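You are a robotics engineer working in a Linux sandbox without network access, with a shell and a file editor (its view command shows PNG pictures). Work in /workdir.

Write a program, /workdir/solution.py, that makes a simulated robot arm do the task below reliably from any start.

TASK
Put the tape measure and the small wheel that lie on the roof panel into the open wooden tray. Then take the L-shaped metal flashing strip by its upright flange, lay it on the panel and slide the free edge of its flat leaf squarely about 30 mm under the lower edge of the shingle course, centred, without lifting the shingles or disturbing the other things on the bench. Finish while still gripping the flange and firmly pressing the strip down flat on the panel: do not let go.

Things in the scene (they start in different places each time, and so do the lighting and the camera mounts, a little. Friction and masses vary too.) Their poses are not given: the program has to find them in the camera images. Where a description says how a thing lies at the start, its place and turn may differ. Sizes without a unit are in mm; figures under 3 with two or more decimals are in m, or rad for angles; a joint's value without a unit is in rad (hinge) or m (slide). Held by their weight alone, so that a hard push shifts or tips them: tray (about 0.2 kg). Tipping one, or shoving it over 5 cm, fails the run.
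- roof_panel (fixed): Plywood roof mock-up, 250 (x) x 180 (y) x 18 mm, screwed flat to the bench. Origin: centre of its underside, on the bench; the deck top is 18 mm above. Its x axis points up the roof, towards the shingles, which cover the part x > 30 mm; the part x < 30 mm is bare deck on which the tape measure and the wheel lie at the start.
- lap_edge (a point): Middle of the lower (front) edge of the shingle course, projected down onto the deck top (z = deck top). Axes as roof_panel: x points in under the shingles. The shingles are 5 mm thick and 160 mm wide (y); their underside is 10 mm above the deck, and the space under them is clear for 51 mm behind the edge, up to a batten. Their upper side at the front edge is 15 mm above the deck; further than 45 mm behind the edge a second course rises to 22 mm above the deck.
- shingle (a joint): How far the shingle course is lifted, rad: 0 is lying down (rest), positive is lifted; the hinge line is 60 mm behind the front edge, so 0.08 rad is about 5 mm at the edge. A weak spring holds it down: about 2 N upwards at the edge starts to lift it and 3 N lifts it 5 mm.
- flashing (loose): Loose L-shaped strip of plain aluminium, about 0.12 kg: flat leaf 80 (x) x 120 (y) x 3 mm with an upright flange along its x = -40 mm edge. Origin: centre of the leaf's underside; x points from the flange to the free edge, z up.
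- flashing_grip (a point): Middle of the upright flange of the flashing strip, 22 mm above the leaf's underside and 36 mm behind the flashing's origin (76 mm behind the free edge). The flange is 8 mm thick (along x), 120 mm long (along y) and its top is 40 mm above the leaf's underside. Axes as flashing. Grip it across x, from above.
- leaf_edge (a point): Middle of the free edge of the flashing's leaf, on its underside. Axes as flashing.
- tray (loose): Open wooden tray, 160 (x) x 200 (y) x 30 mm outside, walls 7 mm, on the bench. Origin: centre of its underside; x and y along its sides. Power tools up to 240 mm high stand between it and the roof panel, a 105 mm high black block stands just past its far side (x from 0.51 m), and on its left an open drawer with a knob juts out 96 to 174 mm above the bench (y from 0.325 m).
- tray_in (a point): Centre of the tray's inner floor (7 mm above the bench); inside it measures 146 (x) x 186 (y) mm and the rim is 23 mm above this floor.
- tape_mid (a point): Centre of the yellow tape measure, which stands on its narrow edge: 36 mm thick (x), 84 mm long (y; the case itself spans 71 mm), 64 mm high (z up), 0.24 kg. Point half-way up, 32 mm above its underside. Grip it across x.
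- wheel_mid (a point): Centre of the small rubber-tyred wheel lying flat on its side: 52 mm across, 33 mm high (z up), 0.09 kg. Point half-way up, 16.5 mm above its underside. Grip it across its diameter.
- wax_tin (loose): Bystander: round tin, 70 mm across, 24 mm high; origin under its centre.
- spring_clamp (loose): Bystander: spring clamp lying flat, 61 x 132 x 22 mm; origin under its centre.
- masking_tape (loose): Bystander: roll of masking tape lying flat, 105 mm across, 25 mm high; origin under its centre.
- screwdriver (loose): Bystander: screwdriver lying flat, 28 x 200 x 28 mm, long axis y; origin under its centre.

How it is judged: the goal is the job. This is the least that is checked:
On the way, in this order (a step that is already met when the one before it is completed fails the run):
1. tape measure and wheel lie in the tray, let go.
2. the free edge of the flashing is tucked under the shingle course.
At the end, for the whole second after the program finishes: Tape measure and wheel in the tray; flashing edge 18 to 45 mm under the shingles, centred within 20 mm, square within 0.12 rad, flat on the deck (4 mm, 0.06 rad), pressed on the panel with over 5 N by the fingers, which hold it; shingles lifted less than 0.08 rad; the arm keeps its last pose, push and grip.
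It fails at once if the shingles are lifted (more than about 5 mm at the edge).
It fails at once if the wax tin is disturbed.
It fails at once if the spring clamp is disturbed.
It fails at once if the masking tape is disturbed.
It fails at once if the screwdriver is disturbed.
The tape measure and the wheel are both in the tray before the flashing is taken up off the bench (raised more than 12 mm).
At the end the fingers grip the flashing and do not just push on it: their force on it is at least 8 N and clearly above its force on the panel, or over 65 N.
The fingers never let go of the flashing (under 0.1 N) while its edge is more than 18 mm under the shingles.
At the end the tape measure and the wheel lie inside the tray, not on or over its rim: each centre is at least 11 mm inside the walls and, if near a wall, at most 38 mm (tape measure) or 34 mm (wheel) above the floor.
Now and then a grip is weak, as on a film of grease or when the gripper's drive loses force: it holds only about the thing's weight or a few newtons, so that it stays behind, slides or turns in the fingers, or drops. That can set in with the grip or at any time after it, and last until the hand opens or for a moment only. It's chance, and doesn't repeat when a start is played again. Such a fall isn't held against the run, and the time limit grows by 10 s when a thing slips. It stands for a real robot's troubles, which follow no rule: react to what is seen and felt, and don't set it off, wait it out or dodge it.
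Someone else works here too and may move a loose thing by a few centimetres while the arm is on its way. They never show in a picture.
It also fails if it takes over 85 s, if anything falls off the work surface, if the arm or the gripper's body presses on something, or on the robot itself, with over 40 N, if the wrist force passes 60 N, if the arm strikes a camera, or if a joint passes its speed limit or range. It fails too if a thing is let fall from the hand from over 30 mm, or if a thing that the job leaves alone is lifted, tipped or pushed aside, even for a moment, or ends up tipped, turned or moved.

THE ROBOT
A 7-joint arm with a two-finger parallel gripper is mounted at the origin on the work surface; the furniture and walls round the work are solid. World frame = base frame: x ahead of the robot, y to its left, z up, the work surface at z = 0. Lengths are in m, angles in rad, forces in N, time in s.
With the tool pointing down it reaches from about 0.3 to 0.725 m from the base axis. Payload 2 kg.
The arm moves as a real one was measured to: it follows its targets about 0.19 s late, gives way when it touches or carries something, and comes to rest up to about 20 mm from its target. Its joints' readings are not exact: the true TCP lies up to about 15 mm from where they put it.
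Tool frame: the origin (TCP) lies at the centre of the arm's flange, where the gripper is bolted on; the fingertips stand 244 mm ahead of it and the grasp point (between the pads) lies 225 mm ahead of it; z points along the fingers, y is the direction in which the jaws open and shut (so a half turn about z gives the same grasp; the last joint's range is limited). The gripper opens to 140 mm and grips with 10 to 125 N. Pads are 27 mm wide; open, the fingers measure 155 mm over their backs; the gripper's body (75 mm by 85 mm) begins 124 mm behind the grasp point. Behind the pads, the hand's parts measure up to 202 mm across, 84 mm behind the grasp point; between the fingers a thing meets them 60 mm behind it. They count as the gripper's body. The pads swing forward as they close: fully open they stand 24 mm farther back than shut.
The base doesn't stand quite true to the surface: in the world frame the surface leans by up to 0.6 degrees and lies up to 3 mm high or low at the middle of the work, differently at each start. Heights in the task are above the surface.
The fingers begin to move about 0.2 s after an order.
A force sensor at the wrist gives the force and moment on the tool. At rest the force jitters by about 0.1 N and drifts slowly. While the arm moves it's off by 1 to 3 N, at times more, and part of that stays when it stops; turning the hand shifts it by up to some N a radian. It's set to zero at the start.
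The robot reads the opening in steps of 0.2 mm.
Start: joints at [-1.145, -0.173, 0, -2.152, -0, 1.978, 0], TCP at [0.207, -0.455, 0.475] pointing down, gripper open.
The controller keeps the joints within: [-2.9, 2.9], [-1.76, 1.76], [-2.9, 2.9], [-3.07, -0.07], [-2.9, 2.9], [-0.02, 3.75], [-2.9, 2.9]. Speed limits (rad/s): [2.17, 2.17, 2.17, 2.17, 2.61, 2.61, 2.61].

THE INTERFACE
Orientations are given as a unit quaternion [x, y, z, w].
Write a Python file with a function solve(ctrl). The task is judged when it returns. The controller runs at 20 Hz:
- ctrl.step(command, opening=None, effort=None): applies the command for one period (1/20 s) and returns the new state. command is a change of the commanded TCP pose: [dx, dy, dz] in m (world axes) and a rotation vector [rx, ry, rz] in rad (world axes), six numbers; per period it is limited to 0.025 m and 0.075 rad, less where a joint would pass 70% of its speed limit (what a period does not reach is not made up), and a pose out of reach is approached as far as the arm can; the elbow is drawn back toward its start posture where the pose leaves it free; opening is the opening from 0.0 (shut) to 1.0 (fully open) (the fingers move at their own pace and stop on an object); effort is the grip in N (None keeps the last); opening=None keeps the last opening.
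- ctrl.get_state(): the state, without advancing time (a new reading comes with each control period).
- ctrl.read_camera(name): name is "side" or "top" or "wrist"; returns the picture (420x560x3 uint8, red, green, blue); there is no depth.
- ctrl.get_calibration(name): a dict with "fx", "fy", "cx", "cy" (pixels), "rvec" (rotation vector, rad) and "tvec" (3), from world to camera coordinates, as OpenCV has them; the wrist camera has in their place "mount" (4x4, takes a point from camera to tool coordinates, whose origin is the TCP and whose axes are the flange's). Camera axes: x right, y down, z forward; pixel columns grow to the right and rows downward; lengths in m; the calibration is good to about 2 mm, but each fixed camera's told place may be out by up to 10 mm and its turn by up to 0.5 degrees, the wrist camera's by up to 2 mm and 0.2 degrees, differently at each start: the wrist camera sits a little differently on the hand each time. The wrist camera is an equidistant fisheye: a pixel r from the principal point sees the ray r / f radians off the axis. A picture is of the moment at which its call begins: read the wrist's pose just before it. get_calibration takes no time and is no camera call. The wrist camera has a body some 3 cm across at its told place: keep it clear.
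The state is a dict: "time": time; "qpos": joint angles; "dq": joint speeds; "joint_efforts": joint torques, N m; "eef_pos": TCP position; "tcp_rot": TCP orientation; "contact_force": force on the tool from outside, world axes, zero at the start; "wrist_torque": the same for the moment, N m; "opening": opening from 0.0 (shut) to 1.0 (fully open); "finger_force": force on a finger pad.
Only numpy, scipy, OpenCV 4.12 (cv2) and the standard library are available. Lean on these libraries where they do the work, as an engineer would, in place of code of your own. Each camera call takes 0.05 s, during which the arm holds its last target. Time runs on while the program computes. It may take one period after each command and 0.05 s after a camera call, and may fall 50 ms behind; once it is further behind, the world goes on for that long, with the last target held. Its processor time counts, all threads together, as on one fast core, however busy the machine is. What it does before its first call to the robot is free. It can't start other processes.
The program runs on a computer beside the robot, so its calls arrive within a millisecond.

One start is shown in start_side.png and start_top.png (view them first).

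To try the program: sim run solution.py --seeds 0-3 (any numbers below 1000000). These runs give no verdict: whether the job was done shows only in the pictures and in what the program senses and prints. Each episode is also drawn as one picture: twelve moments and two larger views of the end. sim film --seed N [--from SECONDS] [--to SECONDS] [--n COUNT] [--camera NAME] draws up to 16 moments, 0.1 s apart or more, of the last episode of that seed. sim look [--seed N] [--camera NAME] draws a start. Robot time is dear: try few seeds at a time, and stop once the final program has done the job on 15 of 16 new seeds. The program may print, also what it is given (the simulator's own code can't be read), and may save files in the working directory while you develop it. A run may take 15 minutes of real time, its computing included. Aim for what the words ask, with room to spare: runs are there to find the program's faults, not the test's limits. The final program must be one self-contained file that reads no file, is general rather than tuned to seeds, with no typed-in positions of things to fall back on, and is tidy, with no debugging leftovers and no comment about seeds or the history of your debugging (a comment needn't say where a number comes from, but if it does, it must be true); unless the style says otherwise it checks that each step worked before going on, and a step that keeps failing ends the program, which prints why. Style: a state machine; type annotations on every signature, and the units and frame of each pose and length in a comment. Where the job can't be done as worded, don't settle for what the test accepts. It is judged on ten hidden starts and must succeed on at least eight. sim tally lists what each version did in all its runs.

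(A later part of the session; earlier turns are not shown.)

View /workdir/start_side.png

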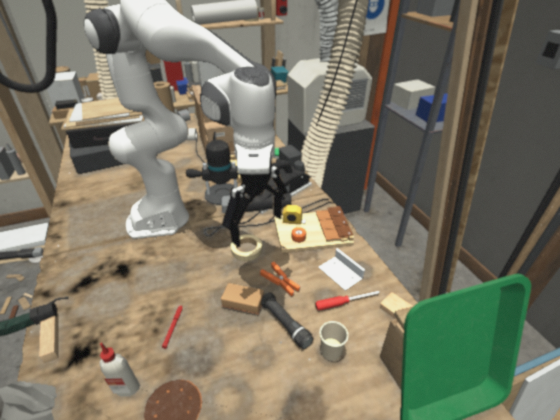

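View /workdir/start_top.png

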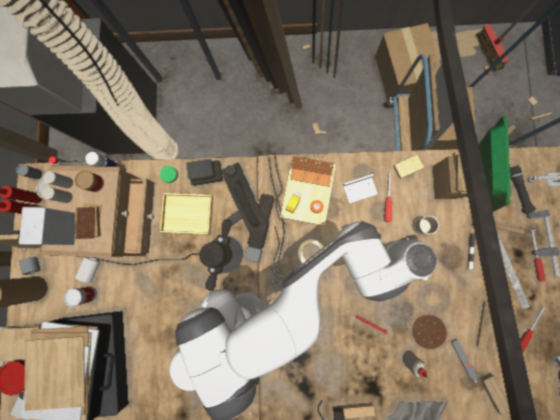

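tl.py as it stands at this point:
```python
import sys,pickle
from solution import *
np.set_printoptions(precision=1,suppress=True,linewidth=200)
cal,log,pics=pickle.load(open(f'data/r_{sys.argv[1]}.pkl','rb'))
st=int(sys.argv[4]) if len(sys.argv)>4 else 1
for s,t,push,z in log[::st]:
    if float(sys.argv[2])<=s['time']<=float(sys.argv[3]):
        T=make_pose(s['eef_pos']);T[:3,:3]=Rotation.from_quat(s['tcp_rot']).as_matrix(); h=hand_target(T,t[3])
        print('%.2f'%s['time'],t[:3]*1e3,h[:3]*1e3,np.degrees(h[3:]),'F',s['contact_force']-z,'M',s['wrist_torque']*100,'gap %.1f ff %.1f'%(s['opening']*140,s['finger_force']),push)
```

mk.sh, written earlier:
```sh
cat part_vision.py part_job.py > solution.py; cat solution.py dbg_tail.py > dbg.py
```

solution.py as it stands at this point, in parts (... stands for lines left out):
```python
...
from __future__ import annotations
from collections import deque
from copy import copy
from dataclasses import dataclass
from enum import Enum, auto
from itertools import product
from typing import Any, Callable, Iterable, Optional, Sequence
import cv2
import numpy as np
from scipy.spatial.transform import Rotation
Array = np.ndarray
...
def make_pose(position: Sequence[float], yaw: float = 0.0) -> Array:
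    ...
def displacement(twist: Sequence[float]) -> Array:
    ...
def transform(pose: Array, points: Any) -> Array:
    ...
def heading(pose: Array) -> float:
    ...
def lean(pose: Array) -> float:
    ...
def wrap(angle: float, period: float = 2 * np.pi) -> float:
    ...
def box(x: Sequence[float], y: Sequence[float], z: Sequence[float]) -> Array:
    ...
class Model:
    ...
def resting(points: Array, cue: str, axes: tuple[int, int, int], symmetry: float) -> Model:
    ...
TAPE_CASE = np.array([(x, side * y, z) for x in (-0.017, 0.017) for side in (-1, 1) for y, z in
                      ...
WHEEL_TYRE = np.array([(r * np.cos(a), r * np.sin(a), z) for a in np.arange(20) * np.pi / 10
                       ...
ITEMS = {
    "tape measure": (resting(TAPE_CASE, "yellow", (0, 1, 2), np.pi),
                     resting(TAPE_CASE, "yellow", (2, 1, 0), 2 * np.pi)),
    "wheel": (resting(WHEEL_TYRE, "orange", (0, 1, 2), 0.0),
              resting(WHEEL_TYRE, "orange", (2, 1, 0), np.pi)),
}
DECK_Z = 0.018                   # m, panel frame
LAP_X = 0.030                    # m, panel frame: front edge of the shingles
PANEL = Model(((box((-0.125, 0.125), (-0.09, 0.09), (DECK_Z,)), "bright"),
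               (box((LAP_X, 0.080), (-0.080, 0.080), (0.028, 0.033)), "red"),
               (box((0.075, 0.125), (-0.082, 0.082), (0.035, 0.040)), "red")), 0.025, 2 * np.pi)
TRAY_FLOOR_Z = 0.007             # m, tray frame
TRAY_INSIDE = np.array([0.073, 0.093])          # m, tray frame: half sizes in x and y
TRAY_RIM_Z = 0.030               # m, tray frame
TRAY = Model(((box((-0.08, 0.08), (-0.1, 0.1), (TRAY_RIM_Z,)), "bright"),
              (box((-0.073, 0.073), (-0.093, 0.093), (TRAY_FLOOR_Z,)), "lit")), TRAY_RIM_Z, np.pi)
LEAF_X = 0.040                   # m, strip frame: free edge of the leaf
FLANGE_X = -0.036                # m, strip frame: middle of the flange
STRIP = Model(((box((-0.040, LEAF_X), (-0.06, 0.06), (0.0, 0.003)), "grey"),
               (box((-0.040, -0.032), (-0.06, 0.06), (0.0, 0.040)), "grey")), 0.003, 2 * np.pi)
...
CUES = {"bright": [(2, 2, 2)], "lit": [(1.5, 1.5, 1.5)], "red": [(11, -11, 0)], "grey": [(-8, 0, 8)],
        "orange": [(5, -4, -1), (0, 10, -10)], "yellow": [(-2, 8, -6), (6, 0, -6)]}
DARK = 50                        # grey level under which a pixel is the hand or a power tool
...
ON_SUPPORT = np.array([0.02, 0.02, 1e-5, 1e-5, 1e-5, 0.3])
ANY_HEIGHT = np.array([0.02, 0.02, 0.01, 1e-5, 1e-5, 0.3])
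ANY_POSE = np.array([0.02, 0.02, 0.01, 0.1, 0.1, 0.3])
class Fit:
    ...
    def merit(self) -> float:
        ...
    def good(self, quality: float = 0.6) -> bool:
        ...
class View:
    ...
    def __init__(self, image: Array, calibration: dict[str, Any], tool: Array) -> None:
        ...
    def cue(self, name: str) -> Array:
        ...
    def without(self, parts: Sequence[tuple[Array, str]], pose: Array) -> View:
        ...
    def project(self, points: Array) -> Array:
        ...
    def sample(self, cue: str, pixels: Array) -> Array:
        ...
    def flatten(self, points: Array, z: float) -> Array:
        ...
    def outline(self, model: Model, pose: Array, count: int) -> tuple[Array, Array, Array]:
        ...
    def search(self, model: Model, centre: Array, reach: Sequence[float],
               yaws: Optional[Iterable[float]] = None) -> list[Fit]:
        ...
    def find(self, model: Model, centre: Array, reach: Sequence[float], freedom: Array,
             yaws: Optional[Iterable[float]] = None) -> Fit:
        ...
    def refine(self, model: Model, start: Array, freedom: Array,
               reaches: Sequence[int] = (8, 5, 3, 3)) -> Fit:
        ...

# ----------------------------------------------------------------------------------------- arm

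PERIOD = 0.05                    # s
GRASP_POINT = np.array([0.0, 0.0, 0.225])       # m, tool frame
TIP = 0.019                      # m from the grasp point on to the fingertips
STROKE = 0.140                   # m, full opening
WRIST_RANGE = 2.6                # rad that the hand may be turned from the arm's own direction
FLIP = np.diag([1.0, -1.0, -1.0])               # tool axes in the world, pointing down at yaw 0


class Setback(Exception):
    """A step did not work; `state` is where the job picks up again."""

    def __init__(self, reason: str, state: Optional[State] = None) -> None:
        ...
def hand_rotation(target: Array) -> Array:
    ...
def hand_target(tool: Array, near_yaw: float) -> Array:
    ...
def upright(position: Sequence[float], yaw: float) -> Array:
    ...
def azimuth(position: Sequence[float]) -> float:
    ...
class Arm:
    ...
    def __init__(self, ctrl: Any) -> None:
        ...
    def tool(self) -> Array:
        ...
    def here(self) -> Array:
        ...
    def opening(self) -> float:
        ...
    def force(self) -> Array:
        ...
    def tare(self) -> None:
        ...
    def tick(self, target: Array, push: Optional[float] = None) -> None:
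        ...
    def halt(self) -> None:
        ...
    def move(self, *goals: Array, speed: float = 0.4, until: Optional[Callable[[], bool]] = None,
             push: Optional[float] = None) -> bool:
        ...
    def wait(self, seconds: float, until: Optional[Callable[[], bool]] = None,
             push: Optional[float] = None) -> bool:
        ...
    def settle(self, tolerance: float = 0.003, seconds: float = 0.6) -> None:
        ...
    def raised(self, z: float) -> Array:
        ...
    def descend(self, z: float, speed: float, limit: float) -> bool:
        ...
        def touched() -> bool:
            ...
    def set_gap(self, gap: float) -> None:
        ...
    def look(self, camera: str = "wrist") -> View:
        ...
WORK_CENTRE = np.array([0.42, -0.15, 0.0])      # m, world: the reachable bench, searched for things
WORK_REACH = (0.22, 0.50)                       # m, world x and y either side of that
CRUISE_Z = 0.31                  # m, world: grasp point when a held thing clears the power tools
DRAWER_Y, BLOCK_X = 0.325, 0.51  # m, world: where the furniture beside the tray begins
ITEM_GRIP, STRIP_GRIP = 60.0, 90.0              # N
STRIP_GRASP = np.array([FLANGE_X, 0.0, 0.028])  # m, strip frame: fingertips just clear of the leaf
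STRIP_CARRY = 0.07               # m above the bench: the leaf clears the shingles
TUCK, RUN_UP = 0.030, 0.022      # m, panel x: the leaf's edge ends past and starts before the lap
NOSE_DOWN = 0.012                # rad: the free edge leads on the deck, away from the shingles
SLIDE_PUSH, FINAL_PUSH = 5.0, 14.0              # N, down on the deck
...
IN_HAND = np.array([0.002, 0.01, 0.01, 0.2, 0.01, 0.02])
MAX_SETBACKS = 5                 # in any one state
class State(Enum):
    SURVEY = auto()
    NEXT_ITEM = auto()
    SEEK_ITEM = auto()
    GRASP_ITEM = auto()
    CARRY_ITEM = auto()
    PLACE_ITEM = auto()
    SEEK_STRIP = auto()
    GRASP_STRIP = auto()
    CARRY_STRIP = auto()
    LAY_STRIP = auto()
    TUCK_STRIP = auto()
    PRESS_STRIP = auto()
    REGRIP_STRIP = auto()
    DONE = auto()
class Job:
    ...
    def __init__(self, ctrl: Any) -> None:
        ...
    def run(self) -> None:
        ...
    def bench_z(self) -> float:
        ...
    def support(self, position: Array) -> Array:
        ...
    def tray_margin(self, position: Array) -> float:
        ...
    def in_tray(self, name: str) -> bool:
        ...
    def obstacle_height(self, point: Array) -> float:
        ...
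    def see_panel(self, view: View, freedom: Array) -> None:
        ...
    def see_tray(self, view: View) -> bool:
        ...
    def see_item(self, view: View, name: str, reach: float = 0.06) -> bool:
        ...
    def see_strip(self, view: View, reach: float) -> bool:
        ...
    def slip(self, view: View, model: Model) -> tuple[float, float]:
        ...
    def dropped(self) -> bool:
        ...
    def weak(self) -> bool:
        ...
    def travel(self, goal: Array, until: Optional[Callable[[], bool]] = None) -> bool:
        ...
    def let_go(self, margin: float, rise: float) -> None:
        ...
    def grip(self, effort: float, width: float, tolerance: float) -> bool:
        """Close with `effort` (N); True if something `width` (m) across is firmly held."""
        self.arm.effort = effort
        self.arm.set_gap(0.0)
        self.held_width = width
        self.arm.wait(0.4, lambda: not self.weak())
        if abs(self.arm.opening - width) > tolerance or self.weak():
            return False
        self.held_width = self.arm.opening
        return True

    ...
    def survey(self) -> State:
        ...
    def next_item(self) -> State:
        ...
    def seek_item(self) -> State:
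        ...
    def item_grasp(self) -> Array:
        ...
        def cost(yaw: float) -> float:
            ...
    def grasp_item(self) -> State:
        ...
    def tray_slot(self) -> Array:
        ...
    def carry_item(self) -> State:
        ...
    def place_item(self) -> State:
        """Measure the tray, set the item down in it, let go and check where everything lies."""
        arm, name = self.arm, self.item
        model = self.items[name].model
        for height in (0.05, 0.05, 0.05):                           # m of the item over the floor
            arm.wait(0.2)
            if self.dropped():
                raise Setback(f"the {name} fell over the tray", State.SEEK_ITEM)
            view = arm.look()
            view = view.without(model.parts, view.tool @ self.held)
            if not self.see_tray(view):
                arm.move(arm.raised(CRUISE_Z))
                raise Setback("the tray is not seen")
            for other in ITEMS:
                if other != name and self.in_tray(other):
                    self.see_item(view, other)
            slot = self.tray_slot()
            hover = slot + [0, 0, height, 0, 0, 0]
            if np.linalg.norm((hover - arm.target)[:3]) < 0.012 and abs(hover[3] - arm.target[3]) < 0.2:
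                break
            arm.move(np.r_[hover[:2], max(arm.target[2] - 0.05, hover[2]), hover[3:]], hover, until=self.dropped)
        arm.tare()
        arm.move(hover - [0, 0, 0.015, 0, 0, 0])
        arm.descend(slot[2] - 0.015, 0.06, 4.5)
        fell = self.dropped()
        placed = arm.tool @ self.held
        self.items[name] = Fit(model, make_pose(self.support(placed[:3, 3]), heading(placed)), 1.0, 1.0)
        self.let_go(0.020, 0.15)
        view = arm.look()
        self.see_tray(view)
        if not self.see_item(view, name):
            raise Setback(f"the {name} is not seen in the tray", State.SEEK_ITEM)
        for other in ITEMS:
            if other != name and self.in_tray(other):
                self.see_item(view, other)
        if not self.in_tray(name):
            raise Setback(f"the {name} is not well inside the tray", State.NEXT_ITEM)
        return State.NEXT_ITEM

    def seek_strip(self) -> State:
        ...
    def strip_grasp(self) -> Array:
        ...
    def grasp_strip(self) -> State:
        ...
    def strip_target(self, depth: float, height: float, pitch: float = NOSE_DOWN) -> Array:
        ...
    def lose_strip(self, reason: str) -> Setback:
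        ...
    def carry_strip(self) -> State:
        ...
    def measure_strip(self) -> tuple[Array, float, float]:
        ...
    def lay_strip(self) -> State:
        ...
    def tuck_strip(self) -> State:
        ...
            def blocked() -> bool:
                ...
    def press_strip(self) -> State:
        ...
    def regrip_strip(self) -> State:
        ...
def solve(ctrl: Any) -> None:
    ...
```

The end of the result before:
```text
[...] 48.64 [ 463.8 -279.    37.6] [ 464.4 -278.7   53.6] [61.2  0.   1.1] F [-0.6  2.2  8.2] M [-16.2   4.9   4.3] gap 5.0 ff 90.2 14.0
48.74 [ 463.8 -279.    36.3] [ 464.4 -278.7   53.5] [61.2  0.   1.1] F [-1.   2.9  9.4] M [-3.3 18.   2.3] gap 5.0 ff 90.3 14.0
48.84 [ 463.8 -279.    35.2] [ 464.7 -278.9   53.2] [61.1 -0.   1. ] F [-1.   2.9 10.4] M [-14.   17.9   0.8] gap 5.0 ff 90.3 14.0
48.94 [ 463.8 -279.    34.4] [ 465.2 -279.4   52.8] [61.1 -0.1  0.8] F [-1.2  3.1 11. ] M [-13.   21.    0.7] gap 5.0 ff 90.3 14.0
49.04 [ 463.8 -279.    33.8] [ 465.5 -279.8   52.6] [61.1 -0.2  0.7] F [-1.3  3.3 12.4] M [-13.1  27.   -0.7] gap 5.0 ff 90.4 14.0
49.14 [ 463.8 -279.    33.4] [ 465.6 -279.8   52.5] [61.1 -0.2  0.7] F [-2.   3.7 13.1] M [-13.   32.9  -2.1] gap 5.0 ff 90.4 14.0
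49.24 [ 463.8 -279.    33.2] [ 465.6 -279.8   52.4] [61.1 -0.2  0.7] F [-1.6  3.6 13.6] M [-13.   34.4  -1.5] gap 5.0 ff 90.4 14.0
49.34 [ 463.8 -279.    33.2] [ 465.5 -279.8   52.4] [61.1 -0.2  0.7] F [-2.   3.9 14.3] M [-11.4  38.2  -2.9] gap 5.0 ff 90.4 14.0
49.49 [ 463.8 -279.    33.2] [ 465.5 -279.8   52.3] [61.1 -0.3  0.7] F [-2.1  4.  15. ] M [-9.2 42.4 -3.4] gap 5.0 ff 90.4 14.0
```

```bash
cd /workdir; python3 - <<'E'
s=open('part_job.py').read()
s=s.replace("        fell = self.dropped()\n","")
s=s.replace("abs(self.arm.opening - width) > tolerance","abs(self.arm.opening + PAD_GIVE - width) > tolerance")
s=s.replace("WRIST_RANGE =","PAD_GIVE = 0.002                 # m by which a firm grip reads narrower than the thing\nWRIST_RANGE =",1)
s=s.replace("self.held_width = width\n","self.held_width = width - PAD_GIVE\n")
open('part_job.py','w').write(s)
E
sh mk.sh; sim run dbg.py --seeds 1-6
```

```text
seed 1: ran (23.94 s, 1.14 s of it while the program computed)
  peaks (forces smoothed over 0.04 s; joint_speed as a share of its limit): {'wrist_N': 14.86, 'joint_speed': 0.31}
  printed:
    12.8 s, PLACE_ITEM: the hand ran into something
    15.3 s, PLACE_ITEM: the hand ran into something
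    17.7 s, PLACE_ITEM: the hand ran into something
    20.2 s, PLACE_ITEM: the hand ran into something
    22.6 s, PLACE_ITEM: the hand ran into something
    Giving up: PLACE_ITEM keeps failing.
    log 1
seed 2: ran (52.29 s, 1.79 s of it while the program computed)
  peaks (forces smoothed over 0.04 s; joint_speed as a share of its limit): {'wrist_N': 15.51, 'joint_speed': 0.53}; upsets: ['tray was moved 19 mm at 11.2 s']
  printed:
    14.1 s, PLACE_ITEM: the hand ran into something
    Edge 32 mm under the shingles, -1 mm off centre, 0.001 rad off square; push 15 N, grip 90 N.
    Done at 51.0 s.
    log 4
seed 3: ran (55.18 s, 1.93 s of it while the program computed)
  peaks (forces smoothed over 0.04 s; joint_speed as a share of its limit): {'wrist_N': 14.73, 'joint_speed': 0.5}; upsets: ['tray was moved 25 mm at 10.2 s']
  printed:
    38.2 s, CARRY_STRIP: the strip slipped while being lifted
    Edge 32 mm under the shingles, -1 mm off centre, 0.001 rad off square; push 14 N, grip 90 N.
    Done at 53.9 s.
    log 3
seed 4: ran (49.94 s, 2.14 s of it while the program computed)
  peaks (forces smoothed over 0.04 s; joint_speed as a share of its limit): {'wrist_N': 16.84, 'joint_speed': 0.48}
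  printed:
    26.8 s, PLACE_ITEM: the hand ran into something
    Edge 32 mm under the shingles, -1 mm off centre, -0.000 rad off square; push 15 N, grip 90 N.
    Done at 48.6 s.
    log 2
seed 5: ran (55.22 s, 1.82 s of it while the program computed)
  peaks (forces smoothed over 0.04 s; joint_speed as a share of its limit): {'wrist_N': 14.56, 'joint_speed': 0.5}
  printed:
    21.7 s, CARRY_ITEM: the wheel slipped while being lifted
    Edge 33 mm under the shingles, -1 mm off centre, -0.000 rad off square; push 15 N, grip 90 N.
    Done at 53.9 s.
    log 5
seed 6: ran (56.23 s, 2.03 s of it while the program computed)
  peaks (forces smoothed over 0.04 s; joint_speed as a share of its limit): {'wrist_N': 14.95, 'joint_speed': 0.49}
  printed:
    42.3 s, LAY_STRIP: the strip slipped on the way
    Edge 32 mm under the shingles, -1 mm off centre, -0.000 rad off square; push 15 N, grip 90 N.
    Done at 54.9 s.
    log 6
seed 1 drawn, picture: /workdir/pics/film_11_1.png
seed 2 drawn, picture: /workdir/pics/film_11_2.png
seed 3 drawn, picture: /workdir/pics/film_11_3.png
seed 4 drawn, picture: /workdir/pics/film_11_4.png
seed 5 drawn, picture: /workdir/pics/film_11_5.png
seed 6 drawn, picture: /workdir/pics/film_11_6.png
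6 run
```

```bash
cd /workdir; sed -n '/place_item/,$p' data/r_1.txt | head -24; python3 tl.py 1 12.3 13.2; echo; grep -B8 -A12 '!!' data/r_4.txt | cut -c1-170; python3 tl.py 4 13.7 14.3;python3 tl.py 2 26.4 27;  for k in 3 5 6; do echo; grep -B12 -A12 '!!' data/r_$k.txt| cut -c1-170; done; grep -h "descend\|panel" data/r_[1-6].txt | grep -v "False"
```

```text
9.94 == place_item tape measure
10.19 look 5 here [399.6 144.4 245.4] [7.4 0.4 1.3] err [-1.2  0.2 -4.6] F [ 0.5  0.  -2.3] gap 33.1 ff 59
10.19     tray [407.9 180.4   5.3] 3.5 n[0. 0.] q0.71 s0.70
11.39 look 6 here [405.9 151.9  95.9] [3.4 0.  0.7] err [-2.4 -0.7 -0.6] F [ 0.3  1.  -2.4] gap 33.1 ff 59
11.39     tray [406.6 185.1   5.3] 3.6 n[-0. -0.] q0.71 s0.71
12.84 !! the hand ran into something
12.84 == place_item tape measure
13.09 look 7 here [408.6 157.3  39.9] [ 3.6  0.  -0.2] err [1.8 0.6 0.2] F [-0.  -0.3  3.9] gap 33.1 ff 60
13.09     tray [405.8 186.8   5.3] 3.6 n[-0. -0.] q0.69 s0.74
13.89 look 8 here [411.4 158.9 104.8] [ 3.5 -0.3 -1.2] err [ 5.2 -0.1  8.3] F [ 0.1 -0.1  2.5] gap 33.1 ff 60
13.89     tray [406.6 185.7   5.3] 3.6 n[-0. -0.] q0.70 s0.72
15.29 !! the hand ran into something
15.29 == place_item tape measure
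15.54 look 9 here [408.  158.9  39.9] [ 3.7  0.2 -0.1] err [1.6 0.6 0.1] F [-0.7 -0.7  2.1] gap 33.1 ff 60
15.54     tray [405.7 187.    5.3] 3.6 n[-0. -0.] q0.69 s0.76
16.34 look 10 here [410.9 159.1 105. ] [ 3.9  0.  -1.1] err [ 4.8 -0.   8.5] F [-0.6  0.3  0.6] gap 33.1 ff 60
16.34     tray [406.5 185.9   5.3] 3.6 n[-0.  0.] q0.70 s0.71
17.74 !! the hand ran into something
17.74 == place_item tape measure
17.99 look 11 here [408. 159.  40.] [ 3.7  0.2 -0.1] err [1.6 0.7 0.1] F [-0.1 -0.7  1.8] gap 33.1 ff 60
17.99     tray [405.7 187.1   5.3] 3.6 n[-0. -0.] q0.70 s0.75
18.79 look 12 here [410.4 160.6 105. ] [ 3.7  0.3 -1. ] err [4.3 1.3 8.5] F [-0.2 -0.7  0.2] gap 33.1 ff 60
18.79     tray [406.5 185.9   5.3] 3.7 n[-0.  0.] q0.69 s0.71
20.19 !! the hand ran into something
12.34 [407.  157.2  56.8] [408.1 157.1  69.4] [ 3.6 -0.  -0.1] F [ 0.6 -0.4  1.7] M [-3.8 -7.3  3.6] gap 33.1 ff 59.5 None
12.39 [407.  157.2  53.8] [408.  157.2  67. ] [ 3.6 -0.  -0.1] F [ 0.6 -0.4  1.8] M [-3.7 -6.4  3.3] gap 33.1 ff 59.5 None
12.44 [407.  157.2  50.8] [407.7 157.2  64.3] [ 3.6 -0.  -0.1] F [ 0.3 -0.4  2.2] M [-3.4 -6.3  3.5] gap 33.1 ff 59.5 None
12.49 [407.  157.2  47.9] [407.4 157.2  61.2] [ 3.6 -0.  -0.1] F [-0.1  0.1  2.2] M [-3.6 -5.   3.6] gap 33.1 ff 59.5 None
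12.54 [407.  157.2  45.2] [407.  157.2  57.9] [ 3.6 -0.  -0.1] F [-0.1  0.   1.9] M [-3.  -4.4  3.9] gap 33.1 ff 59.5 None
12.59 [407.  157.2  42.6] [406.6 157.1  54.5] [ 3.6 -0.1 -0.1] F [0.4 0.7 1.7] M [-3.9 -3.4  4.2] gap 33.1 ff 59.5 None
12.64 [407.  157.2  40.2] [406.4 157.   51.1] [ 3.6 -0.1 -0. ] F [-0.   0.2  1.7] M [-3.7 -3.7  4.8] gap 33.1 ff 59.5 None
12.69 [407.  157.2  38.1] [406.3 156.9  47.8] [ 3.6 -0.1  0. ] F [-0.2  0.1  1.8] M [-3.9 -4.   4.1] gap 33.1 ff 59.5 None
12.74 [407.  157.2  36.2] [406.3 156.8  44.7] [ 3.6 -0.1  0.1] F [-0.2 -0.5  1.8] M [-3.8 -5.   4.3] gap 33.1 ff 59.5 None
12.79 [407.  157.2  34.6] [406.5 156.7  42. ] [ 3.6 -0.   0.1] F [-0.2 -0.3  1.3] M [-3.9 -4.3  3.6] gap 33.1 ff 59.5 None
12.84 [407.  157.2  33.3] [406.8 156.7  39.7] [ 3.6 -0.   0.1] F [-16.3  -4.   51.2] M [-61.3 491.4  16.8] gap 33.1 ff 65.4 None
12.89 [406.8 156.7  39.7] [408.2 157.1  40.1] [ 3.6  0.  -0.1] F [ 0.6 -0.1  2. ] M [ 0.7 -6.5  2.6] gap 33.1 ff 59.5 None
12.94 [406.8 156.7  39.7] [408.5 157.3  39.8] [ 3.6  0.  -0.2] F [-1.9 -0.9  7.6] M [-18.5  56.5   5. ] gap 33.1 ff 60.0 None
12.99 [406.8 156.7  39.7] [408.6 157.3  39.9] [ 3.6  0.  -0.2] F [ 0.3 -0.4  4.3] M [-11.9   4.    4.7] gap 33.1 ff 59.8 None
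13.04 [406.8 156.7  39.7] [408.6 157.3  39.9] [ 3.6  0.  -0.2] F [-0.  -0.3  3.9] M [-5.8  2.8  3.9] gap 33.1 ff 59.8 None
13.14 [406.7 156.8  41.2] [408.6 157.3  39.9] [ 3.6  0.1 -0.2] F [ 0.  -0.4  3.8] M [-4.6  1.   3.8] gap 33.1 ff 59.8 None
13.19 [406.7 156.9  45.7] [408.6 157.3  39.9] [ 3.6  0.1 -0.2] F [-0.  -0.3  3.3] M [-1.5  0.4  3.9] gap 33.1 ff 59.8 None

7.42    slip -> (0.0003590079964137941, 0.019278668190649773)
10.42 == place_item tape measure
10.67 look 5 here [392.1 191.8 245.9] [-1.3  0.3  1.3] err [-1.4  0.8 -4.1] F [-0.4 -0.5 -4.2] gap 33.1 ff 59
10.67     tray [410.1 226.    4.5] -5.8 n[-0. -0.] q0.83 s0.66
11.92 look 6 here [402.9 196.8  93.8] [-5.8 -0.   0.6] err [-2.1  0.2 -1.2] F [ 0.  -0.2 -3.4] gap 33.1 ff 59
11.92     tray [425.1 220.6   4.5] -5.4 n[-0. -0.] q0.64 s0.70
12.47 look 7 here [416.2 188.1  97.1] [-6.4 -0.1 -0.5] err [-3.9 -3.1  2.1] F [-0.1 -0.8 -2.4] gap 33.1 ff 59
12.47     tray [423.3 207.2   4.5] -5.7 n[-0.  0.] q0.59 s0.69
14.12 !! the hand ran into something
14.12 == place_item tape measure
14.37 look 8 here [419.3 178.4  41.2] [-5.   0.2 -0.2] err [1.8 0.4 0.1] F [-1.2 -0.5  5.7] gap 33.1 ff 60
14.37     tray [423.8 221.8   4.5] -5.7 n[-0. -0.] q0.64 s0.75
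15.17 look 9 here [423.6 192.9 102.7] [-5.3 -0.2 -1.1] err [5.  0.5 7.7] F [-0.9 -0.3  1.6] gap 33.1 ff 59
15.17     tray [424.4 220.9   4.5] -5.8 n[-0. -0.] q0.68 s0.70
16.62    descend -> True z 41.4 goal 30.0 F [-1.5 -0.6  5.1]
17.97 look 10 here [424.  193.8 182.4] [-5.9  0.1 -1.1] err [ 4.1  0.9 -9. ] F [ 0.4 -1.1  3.2] gap 53.1 ff 0
17.97     tray [425.7 219.5   4.5] -5.8 n[-0. -0.] q0.72 s0.84
18.02     tape measure0 [420.1 190.2  11.5] 83.5 n[-0.  0.] q0.79 s1.00
18.07     tape measure1 [421.8 174.8  11.5] -96.4 n[-0.  0.] q0.54 s1.00
18.07 == next_item tape measure
18.07 == grasp_item wheel
13.72 [418.1 177.8  52.3] [419.3 176.7  64.9] [-5.6  0.   0. ] F [ 0.1 -1.   0.1] M [-5.9 -8.6 -1.1] gap 33.1 ff 59.2 None
13.77 [418.1 177.8  49.3] [419.1 176.7  62. ] [-5.6  0.   0. ] F [ 0.4 -0.6 -0.3] M [-5.6 -6.9 -0.3] gap 33.1 ff 59.2 None
13.82 [418.1 177.8  46.5] [418.8 177.   58.9] [-5.5  0.   0. ] F [ 0.3 -1.   0.2] M [-5.1 -7.2  0.5] gap 33.1 ff 59.2 None
13.87 [418.1 177.8  43.7] [418.3 177.4  55.6] [-5.4  0.   0.1] F [ 0.1 -0.7 -0.3] M [-2.8 -5.5  0.2] gap 33.1 ff 59.2 None
13.92 [418.1 177.8  41.1] [417.9 177.8  52.4] [-5.2  0.   0.1] F [ 0.3 -0.4 -0.1] M [-2.3 -5.   0.3] gap 33.1 ff 59.2 None
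13.97 [418.1 177.8  38.7] [417.6 178.1  49.2] [-5.2  0.1  0.1] F [-0.3 -0.1  0.1] M [-1.8 -4.3 -0.1] gap 33.1 ff 59.2 None
14.02 [418.1 177.8  36.6] [417.3 178.2  46.1] [-5.1  0.1  0.1] F [-0.5 -1.  -0.5] M [-0.9 -4.4 -0.2] gap 33.1 ff 59.2 None
14.07 [418.1 177.8  34.7] [417.3 178.1  43.3] [-5.   0.1  0.1] F [ 0.1 -0.5 -0.1] M [-1.6 -3.5 -0.4] gap 33.1 ff 59.2 None
14.12 [418.1 177.8  33.1] [417.5 178.   41.1] [-5.   0.1  0.1] F [-14.8  -3.7  43.7] M [-56.2 457.4   4.3] gap 33.1 ff 64.1 None
14.17 [417.5 178.   41.1] [418.8 178.3  41.3] [-5.   0.1 -0.1] F [ 0.9 -0.3  1.3] M [  5.7 -10.9   0.1] gap 33.1 ff 59.2 None
14.22 [417.5 178.   41.1] [419.3 178.3  41.2] [-5.   0.1 -0.2] F [-0.9 -0.7  5.7] M [-7.7 33.4  1.2] gap 33.1 ff 59.7 None
14.27 [417.5 178.   41.1] [419.3 178.4  41.2] [-5.   0.2 -0.2] F [-1.3 -0.9  5.4] M [-16.   32.    1.1] gap 33.1 ff 59.7 None
26.42 [405.8 252.8  43. ] [407.  252.   55.1] [83.6 -0.  -0. ] F [ 0.1 -0.4  1.8] M [ -6.4 -22.9   2.5] gap 48.3 ff 59.6 None
26.47 [405.8 252.8  40. ] [407.  252.3  52.9] [83.6 -0.  -0.1] F [-0.2 -0.1  1.9] M [ -5.6 -22.2   2.7] gap 48.3 ff 59.6 None
26.52 [405.8 252.8  37.1] [406.8 252.6  50.5] [83.6 -0.  -0.1] F [-0.5 -0.4  1.9] M [ -4.8 -22.6   3.3] gap 48.3 ff 59.6 None
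26.57 [405.8 252.8  34.2] [406.4 252.9  47.6] [83.6 -0.  -0.1] F [ 0.1 -0.3  2.1] M [ -5.3 -22.3   3.1] gap 48.3 ff 59.6 None
26.62 [405.8 252.8  31.4] [406.  253.1  44.5] [83.6 -0.  -0.1] F [-0.1  0.3  2.2] M [ -3.  -21.5   2.8] gap 48.3 ff 59.6 None
26.67 [405.8 252.8  28.9] [405.6 253.1  41.1] [83.6 -0.  -0.1] F [0.  0.3 1.3] M [ -2.7 -19.    3.7] gap 48.3 ff 59.6 None
26.72 [405.8 252.8  26.5] [405.2 253.   37.7] [83.6 -0.  -0. ] F [ 0.1 -0.2  2.1] M [ -4.4 -19.7   2.6] gap 48.3 ff 59.6 None
26.77 [405.8 252.8  24.3] [405.1 252.9  34.4] [83.6 -0.  -0. ] F [-8.1 -3.4 43.7] M [-102.7  262.6    1.3] gap 48.3 ff 64.5 None
26.82 [405.1 252.9  34.4] [406.1 253.3  34.6] [83.6  0.  -0.2] F [-1.4 -0.2  8.8] M [-14.8  42.9   2.9] gap 48.3 ff 60.1 None
26.87 [405.1 252.9  34.4] [406.2 253.4  34.6] [83.6  0.  -0.2] F [-2.1 -0.4 10.1] M [-33.8  64.7   2.8] gap 48.3 ff 60.3 None
26.92 [405.1 252.9  34.4] [406.2 253.4  34.7] [83.6  0.  -0.2] F [-1.6 -0.6  7.4] M [-35.4  40.2   3.3] gap 48.3 ff 60.1 None
26.97 [405.1 252.9  34.4] [406.2 253.4  34.6] [83.6  0.  -0.2] F [-1.4 -0.5  7.7] M [-30.   40.1   3.1] gap 48.3 ff 60.1 None

34.69     strip [ 520.4 -484.8    3.8] -171.4 n[-0. -0.] q0.82 s0.90
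34.69     strip [ 520.4 -484.9    3.8] -171.4 n[0.1 0.6] q0.82 s0.90
34.69     strip [ 520.5 -484.8    3.8] 8.6 n[0.1 0.6] q0.53 s0.79
36.04    descend -> False z 31.3 goal 31.7 F [-0.4 -0.2  0.3]
36.84    grip -> True
36.89 look 16 here [ 557.  -479.5   31.5] [-81.4  -0.6   0. ] err [ 0.9 -0.3 -0.2] F [-0.5  0.   0.6] gap 5.2 ff 89
36.89     strip [ 520.8 -483.9    8.6] -171.6 n[0.  0.6] q0.99 s0.46
36.89 == carry_strip 
36.99 look 17 here [ 556.6 -479.5   31.3] [-81.4  -0.6   0. ] err [0. 0. 0.] F [-0.1 -0.3 -0.6] gap 7.5 ff 12
36.99     strip [ 520.5 -483.9    9.5] -171.5 n[-0.1  1.3] q0.99 s0.47
36.99    slip -> (0.0011657553169084791, 0.0127619540184845)
37.29    descend -> False z 31.2 goal 31.7 F [ 0.4 -0.4 -0.1]
38.24 !! the strip slipped while being lifted
38.24 == seek_strip 
39.54 look 18 here [ 519.8 -514.1  170.6] [-82.    0.2   0.4] err [-5.  -0.5 -3.2] F [-0.2 -0.1 -1.7] gap 70.0 ff 0
39.61     strip [ 518.5 -487.6    3.8] -171.7 n[0. 0.] q0.80 s0.93
39.61     strip [ 518.4 -487.6    3.8] -171.7 n[0.1 0.6] q0.83 s0.93
39.61     strip [ 523.5 -488.1    3.8] 8.2 n[0.1 0.6] q0.64 s0.96
39.61 == grasp_strip 
41.31 look 19 here [ 554.6 -483.4   89.2] [-81.8  -0.7  -0. ] err [ 0.6 -1.2  2.5] F [ 0.  -0.6 -0.8] gap 44.0 ff 0
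41.38     strip [ 519.9 -485.6    3.8] -171.6 n[-0. -0.] q0.83 s0.90
41.38     strip [ 519.9 -485.6    3.8] -171.6 n[0.1 0.6] q0.83 s0.90
41.38     strip [ 519.9 -485.6    3.8] 8.5 n[0.1 0.6] q0.56 s0.75
42.73    descend -> False z 31.5 goal 31.7 F [-0.4  0.3  0.2]
43.52    grip -> True

17.88 look 8 here [ 382.2 -279.1   99.9] [ 8.8 -0.1  0.3] err [-0.7  1.1  1.4] F [-0.1 -0.2  2.6] gap 86.0 ff 0
17.88     wheel0 [ 385.8 -278.6   20.5] 6.8 n[-0. -0.] q0.98 s1.00
17.88     wheel1 [ 384.  -277.9   20.5] 22.9 n[ 0. -0.] q0.47 s1.00
18.93    descend -> False z 43.4 goal 45.5 F [ 0.2 -0.1  1.1]
19.48    grip -> True
19.53 look 9 here [ 386.9 -279.9   44.4] [ 9.1 -0.  -0.1] err [ 1.1 -1.3 -1.1] F [ 0.4 -0.2  0.5] gap 47.7 ff 60
19.53     wheel0 [ 387.2 -279.7   24.6] -80.9 n[-4.4 -0.7] q0.99 s0.59
19.53 == carry_item wheel
20.18 look 10 here [ 389.1 -277.7   79.4] [ 9.7  0.3 -1. ] err [ 3.2  0.8 -1.1] F [ 0.4 -0.1  1.3] gap 47.7 ff 60
20.18     wheel0 [ 389.5 -277.4   59.8] -80.4 n[-5.3 -1.1] q0.97 s0.59
20.18    slip -> (0.00024967378616771503, 0.0008068720391068389)
20.83    descend -> True z 153.7 goal 45.5 F [ 0.2 -0.   5.4]
21.73 !! the wheel slipped while being lifted
21.73 == grasp_item wheel
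23.03 look 11 here [ 385.  -281.3   97.9] [ 8.8 -0.5  0.4] err [-0.8 -2.7 -0.6] F [-0.2  0.2  3. ] gap 86.0 ff 0
23.03     wheel0 [ 442.5 -266.1   20.5] -0.0 n[-0.  0.] q0.88 s1.00
23.03     wheel1 [ 438.6 -266.1   20.5] 18.2 n[0. 0.] q0.57 s1.00
24.43 look 12 here [ 446.  -267.7   97.7] [14. -0.  0.] err [ 3.5 -1.6 -0.8] F [-0.2 -0.   2.8] gap 86.0 ff 0
24.43     wheel0 [ 441.6 -265.7   20.5] -1.0 n[ 0. -0.] q0.98 s1.00
24.43     wheel1 [ 439.6 -265.9   20.5] 36.2 n[0. 0.] q0.45 s1.00
25.48    descend -> False z 41.1 goal 45.5 F [ 0.3  0.1 -0.5]
26.03    grip -> True
26.08 look 13 here [ 442.8 -266.8   44.9] [13.9 -0.1 -0.2] err [ 1.2 -1.1 -0.6] F [ 0.4  0.3 -0.7] gap 47.9 ff 59
26.08     wheel0 [ 443.4 -266.5   25.7] -76.1 n[-4.6 -1.1] q0.98 s0.59
26.08 == carry_item wheel

37.37 look 16 here [ 585.1 -481.4   36.2] [-92.1  -0.6   0.1] err [ 1.   0.1 -0.3] F [ 0.1 -0.1 -1. ] gap 5.0 ff 89
37.37     strip [ 548.7 -479.    11.9] 177.7 n[0.1 0.7] q0.99 s0.47
37.37 == carry_strip 
37.92 look 17 here [ 588.4 -484.4   52.8] [-92.1  -1.1  -0.6] err [ 4.2 -2.9 -5.7] F [ 0.6 -0.4 -0.7] gap 5.0 ff 89
37.92     strip [ 552.4 -482.2   28.8] 177.8 n[-0.5  2.2] q0.99 s0.48
37.92    slip -> (0.0007499858539613376, 0.01821538184690408)
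41.72 == lay_strip 
42.37 look 18 here [ 405.1 -261.5   79.4] [69.  -0.3  0.4] err [-1.3  1.1 -0.5] F [-2.5 -1.6 -0.7] gap 4.6 ff 89
42.37     panel [ 471.5 -284.9   10.6] -20.9 n[0.4 0.5] q0.83 s0.69
42.37     strip [ 438.6 -275.3   50.9] -21.1 n[ 0.  -0.7] q0.99 s0.47
42.37    slip -> (0.004055059915322324, 0.0183065307598337)
42.37    measure_strip -> (array([-24.2,  -4. ,  26.1]), 'yaw -0.3', array([ 0.1, -0.2]))
42.37 !! the strip slipped on the way
42.37 == regrip_strip 
43.17    descend -> True z 55.8 goal 44.1 F [-5.5  2.6 14.8]
43.72 == grasp_strip 
45.17 look 19 here [ 404.2 -262.4  113.1] [68.9  0.   1.3] err [-3.9  2.3 -1.4] F [-2.3 -1.7  0.3] gap 44.0 ff 0
45.23     strip [ 443.7 -280.1   28.6] -20.3 n[0. 0.] q0.95 s0.88
45.23     strip [ 443.7 -280.1   28.6] -20.4 n[0.4 0.5] q0.95 s0.88
45.23     strip [ 446.1 -280.6   28.6] 162.3 n[0.4 0.5] q0.44 s0.76
46.63    descend -> False z 55.6 goal 56.7 F [-0.1  0.1 -0.2]
47.43    grip -> True
47.48 look 20 here [ 411.2 -267.5   56.5] [69.8 -0.4  0.2] err [ 1.1 -0.1 -0.3] F [ 0.4  0.1 -0.5] gap 4.6 ff 89
47.48     strip [ 445.7 -279.1   27.6] -20.2 n[0.2 0.3] q0.99 s0.48
47.48 == carry_strip 
2.70     panel [ 454.6 -277.3    5.3] -7.8 n[0. 0.] q0.81 s1.00
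2.70     panel [ 454.5 -277.5    5.3] -8.1 n[0.7 1.2] q0.83 s1.00
2.68     panel [ 467.  -282.3    6.3] -21.4 n[0. 0.] q0.80 s1.00
2.68     panel [ 466.9 -282.3    6.4] -21.6 n[0.3 0.7] q0.81 s1.00
13.03    descend -> True z 40.6 goal 32.4 F [-1.6 -0.5  7.6]
29.26    descend -> True z 34.4 goal 17.7 F [-6.8 -4.1 14.1]
37.69    descend -> True z 33.8 goal 34.0 F [-0.8  1.1  5.5]
43.24     panel [ 469.7 -278.5    9.1] -21.4 n[0.5 0.6] q0.84 s0.69
44.39    descend -> True z 55.9 goal 42.3 F [-2.9  2.7  9.9]
44.94     panel [ 469.9 -277.8    9.1] -21.4 n[0.5 0.6] q0.83 s0.67
47.14     panel [ 469.8 -278.     7.8] -21.4 n[0.5 0.6] q0.84 s0.57
48.54     panel [ 469.7 -277.7    7.6] -21.4 n[0.4 0.7] q0.85 s0.56
2.67     panel [ 446.3 -294.     3.9] -16.4 n[0. 0.] q0.82 s0.93
2.67     panel [ 446.3 -294.1    3.8] -16.5 n[0.1 0.6] q0.83 s0.93
13.52    descend -> True z 39.7 goal 28.8 F [-9.9 -3.7 26.5]
26.74    descend -> True z 35.6 goal 15.0 F [-4.9 -1.5 17.7]
48.42     panel [ 448.8 -290.     6.8] -16.2 n[0.1 0.5] q0.83 s0.72
49.58    descend -> True z 47.5 goal 34.1 F [-1.1  0.9  5.9]
50.12     panel [ 449.2 -289.3    6.3] -16.2 n[-0.   0.5] q0.82 s0.70
52.38     panel [ 449.6 -289.3    4.9] -16.2 n[-0.1  0.6] q0.84 s0.59
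53.77     panel [ 449.4 -289.1    4.8] -16.2 n[-0.2  0.6] q0.84 s0.57
2.88     panel [ 484.4 -266.7    4.6] -11.8 n[0. 0.] q0.84 s1.00
2.88     panel [ 484.4 -266.7    4.5] -11.9 n[0.2 0.3] q0.84 s1.00
16.62    descend -> True z 41.4 goal 30.0 F [-1.5 -0.6  5.1]
30.27    descend -> True z 37.2 goal 18.5 F [-1.6 -0.7  7.9]
45.54     panel [ 485.1 -262.9    6. ] -11.4 n[0.3 0.4] q0.83 s0.69
46.69    descend -> True z 51.0 goal 37.7 F [-1.2  1.2  4. ]
47.24     panel [ 485.4 -262.     5.8] -11.4 n[0.4 0.4] q0.81 s0.66
49.49     panel [ 485.6 -261.8    4.9] -11.4 n[0.3 0.5] q0.85 s0.56
50.89     panel [ 485.4 -261.6    4.7] -11.4 n[0.3 0.5] q0.85 s0.56
2.77     panel [ 459.6 -267.6    2.4] -23.3 n[0. 0.] q0.83 s1.00
2.77     panel [ 459.5 -267.6    2.5] -23.4 n[0.7 0.2] q0.83 s1.00
13.17    descend -> True z 39.8 goal 27.4 F [-1.9 -0.5  9.7]
20.83    descend -> True z 153.7 goal 45.5 F [ 0.2 -0.   5.4]
33.20    descend -> True z 34.5 goal 13.7 F [-0.8 -0.4  7.1]
48.47     panel [ 462.1 -266.6    5.1] -23.0 n[0.6 0.2] q0.83 s0.68
49.62    descend -> True z 49.3 goal 35.7 F [-1.3  1.5  5.5]
50.17     panel [ 462.5 -265.8    4.8] -23.0 n[0.6 0.1] q0.85 s0.64
52.42     panel [ 462.5 -265.7    3.6] -23.1 n[0.5 0.2] q0.84 s0.57
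53.82     panel [ 462.3 -265.5    3.3] -23.1 n[0.4 0.2] q0.84 s0.55
2.74     panel [ 469.4 -288.9    8.6] -21.0 n[0. 0.] q0.82 s1.00
2.74     panel [ 469.4 -288.9    8.6] -21.1 n[0.2 0.5] q0.83 s1.00
13.13    descend -> True z 44.1 goal 33.6 F [-1.4 -0.3  8.2]
27.07    descend -> True z 36.2 goal 18.9 F [-0.7 -0.3  5.2]
42.37     panel [ 471.5 -284.9   10.6] -20.9 n[0.4 0.5] q0.83 s0.69
43.17    descend -> True z 55.8 goal 44.1 F [-5.5  2.6 14.8]
49.38     panel [ 471.6 -285.    10.7] -20.9 n[0.5 0.4] q0.82 s0.69
50.58    descend -> True z 56.4 goal 43.8 F [-1.8  1.   7.8]
51.13     panel [ 471.8 -284.2   10.7] -20.9 n[0.6 0.4] q0.81 s0.65
53.43     panel [ 471.7 -284.3    9.5] -20.9 n[0.5 0.5] q0.85 s0.56
54.83     panel [ 471.4 -284.1    9.3] -20.9 n[0.5 0.5] q0.85 s0.55
```

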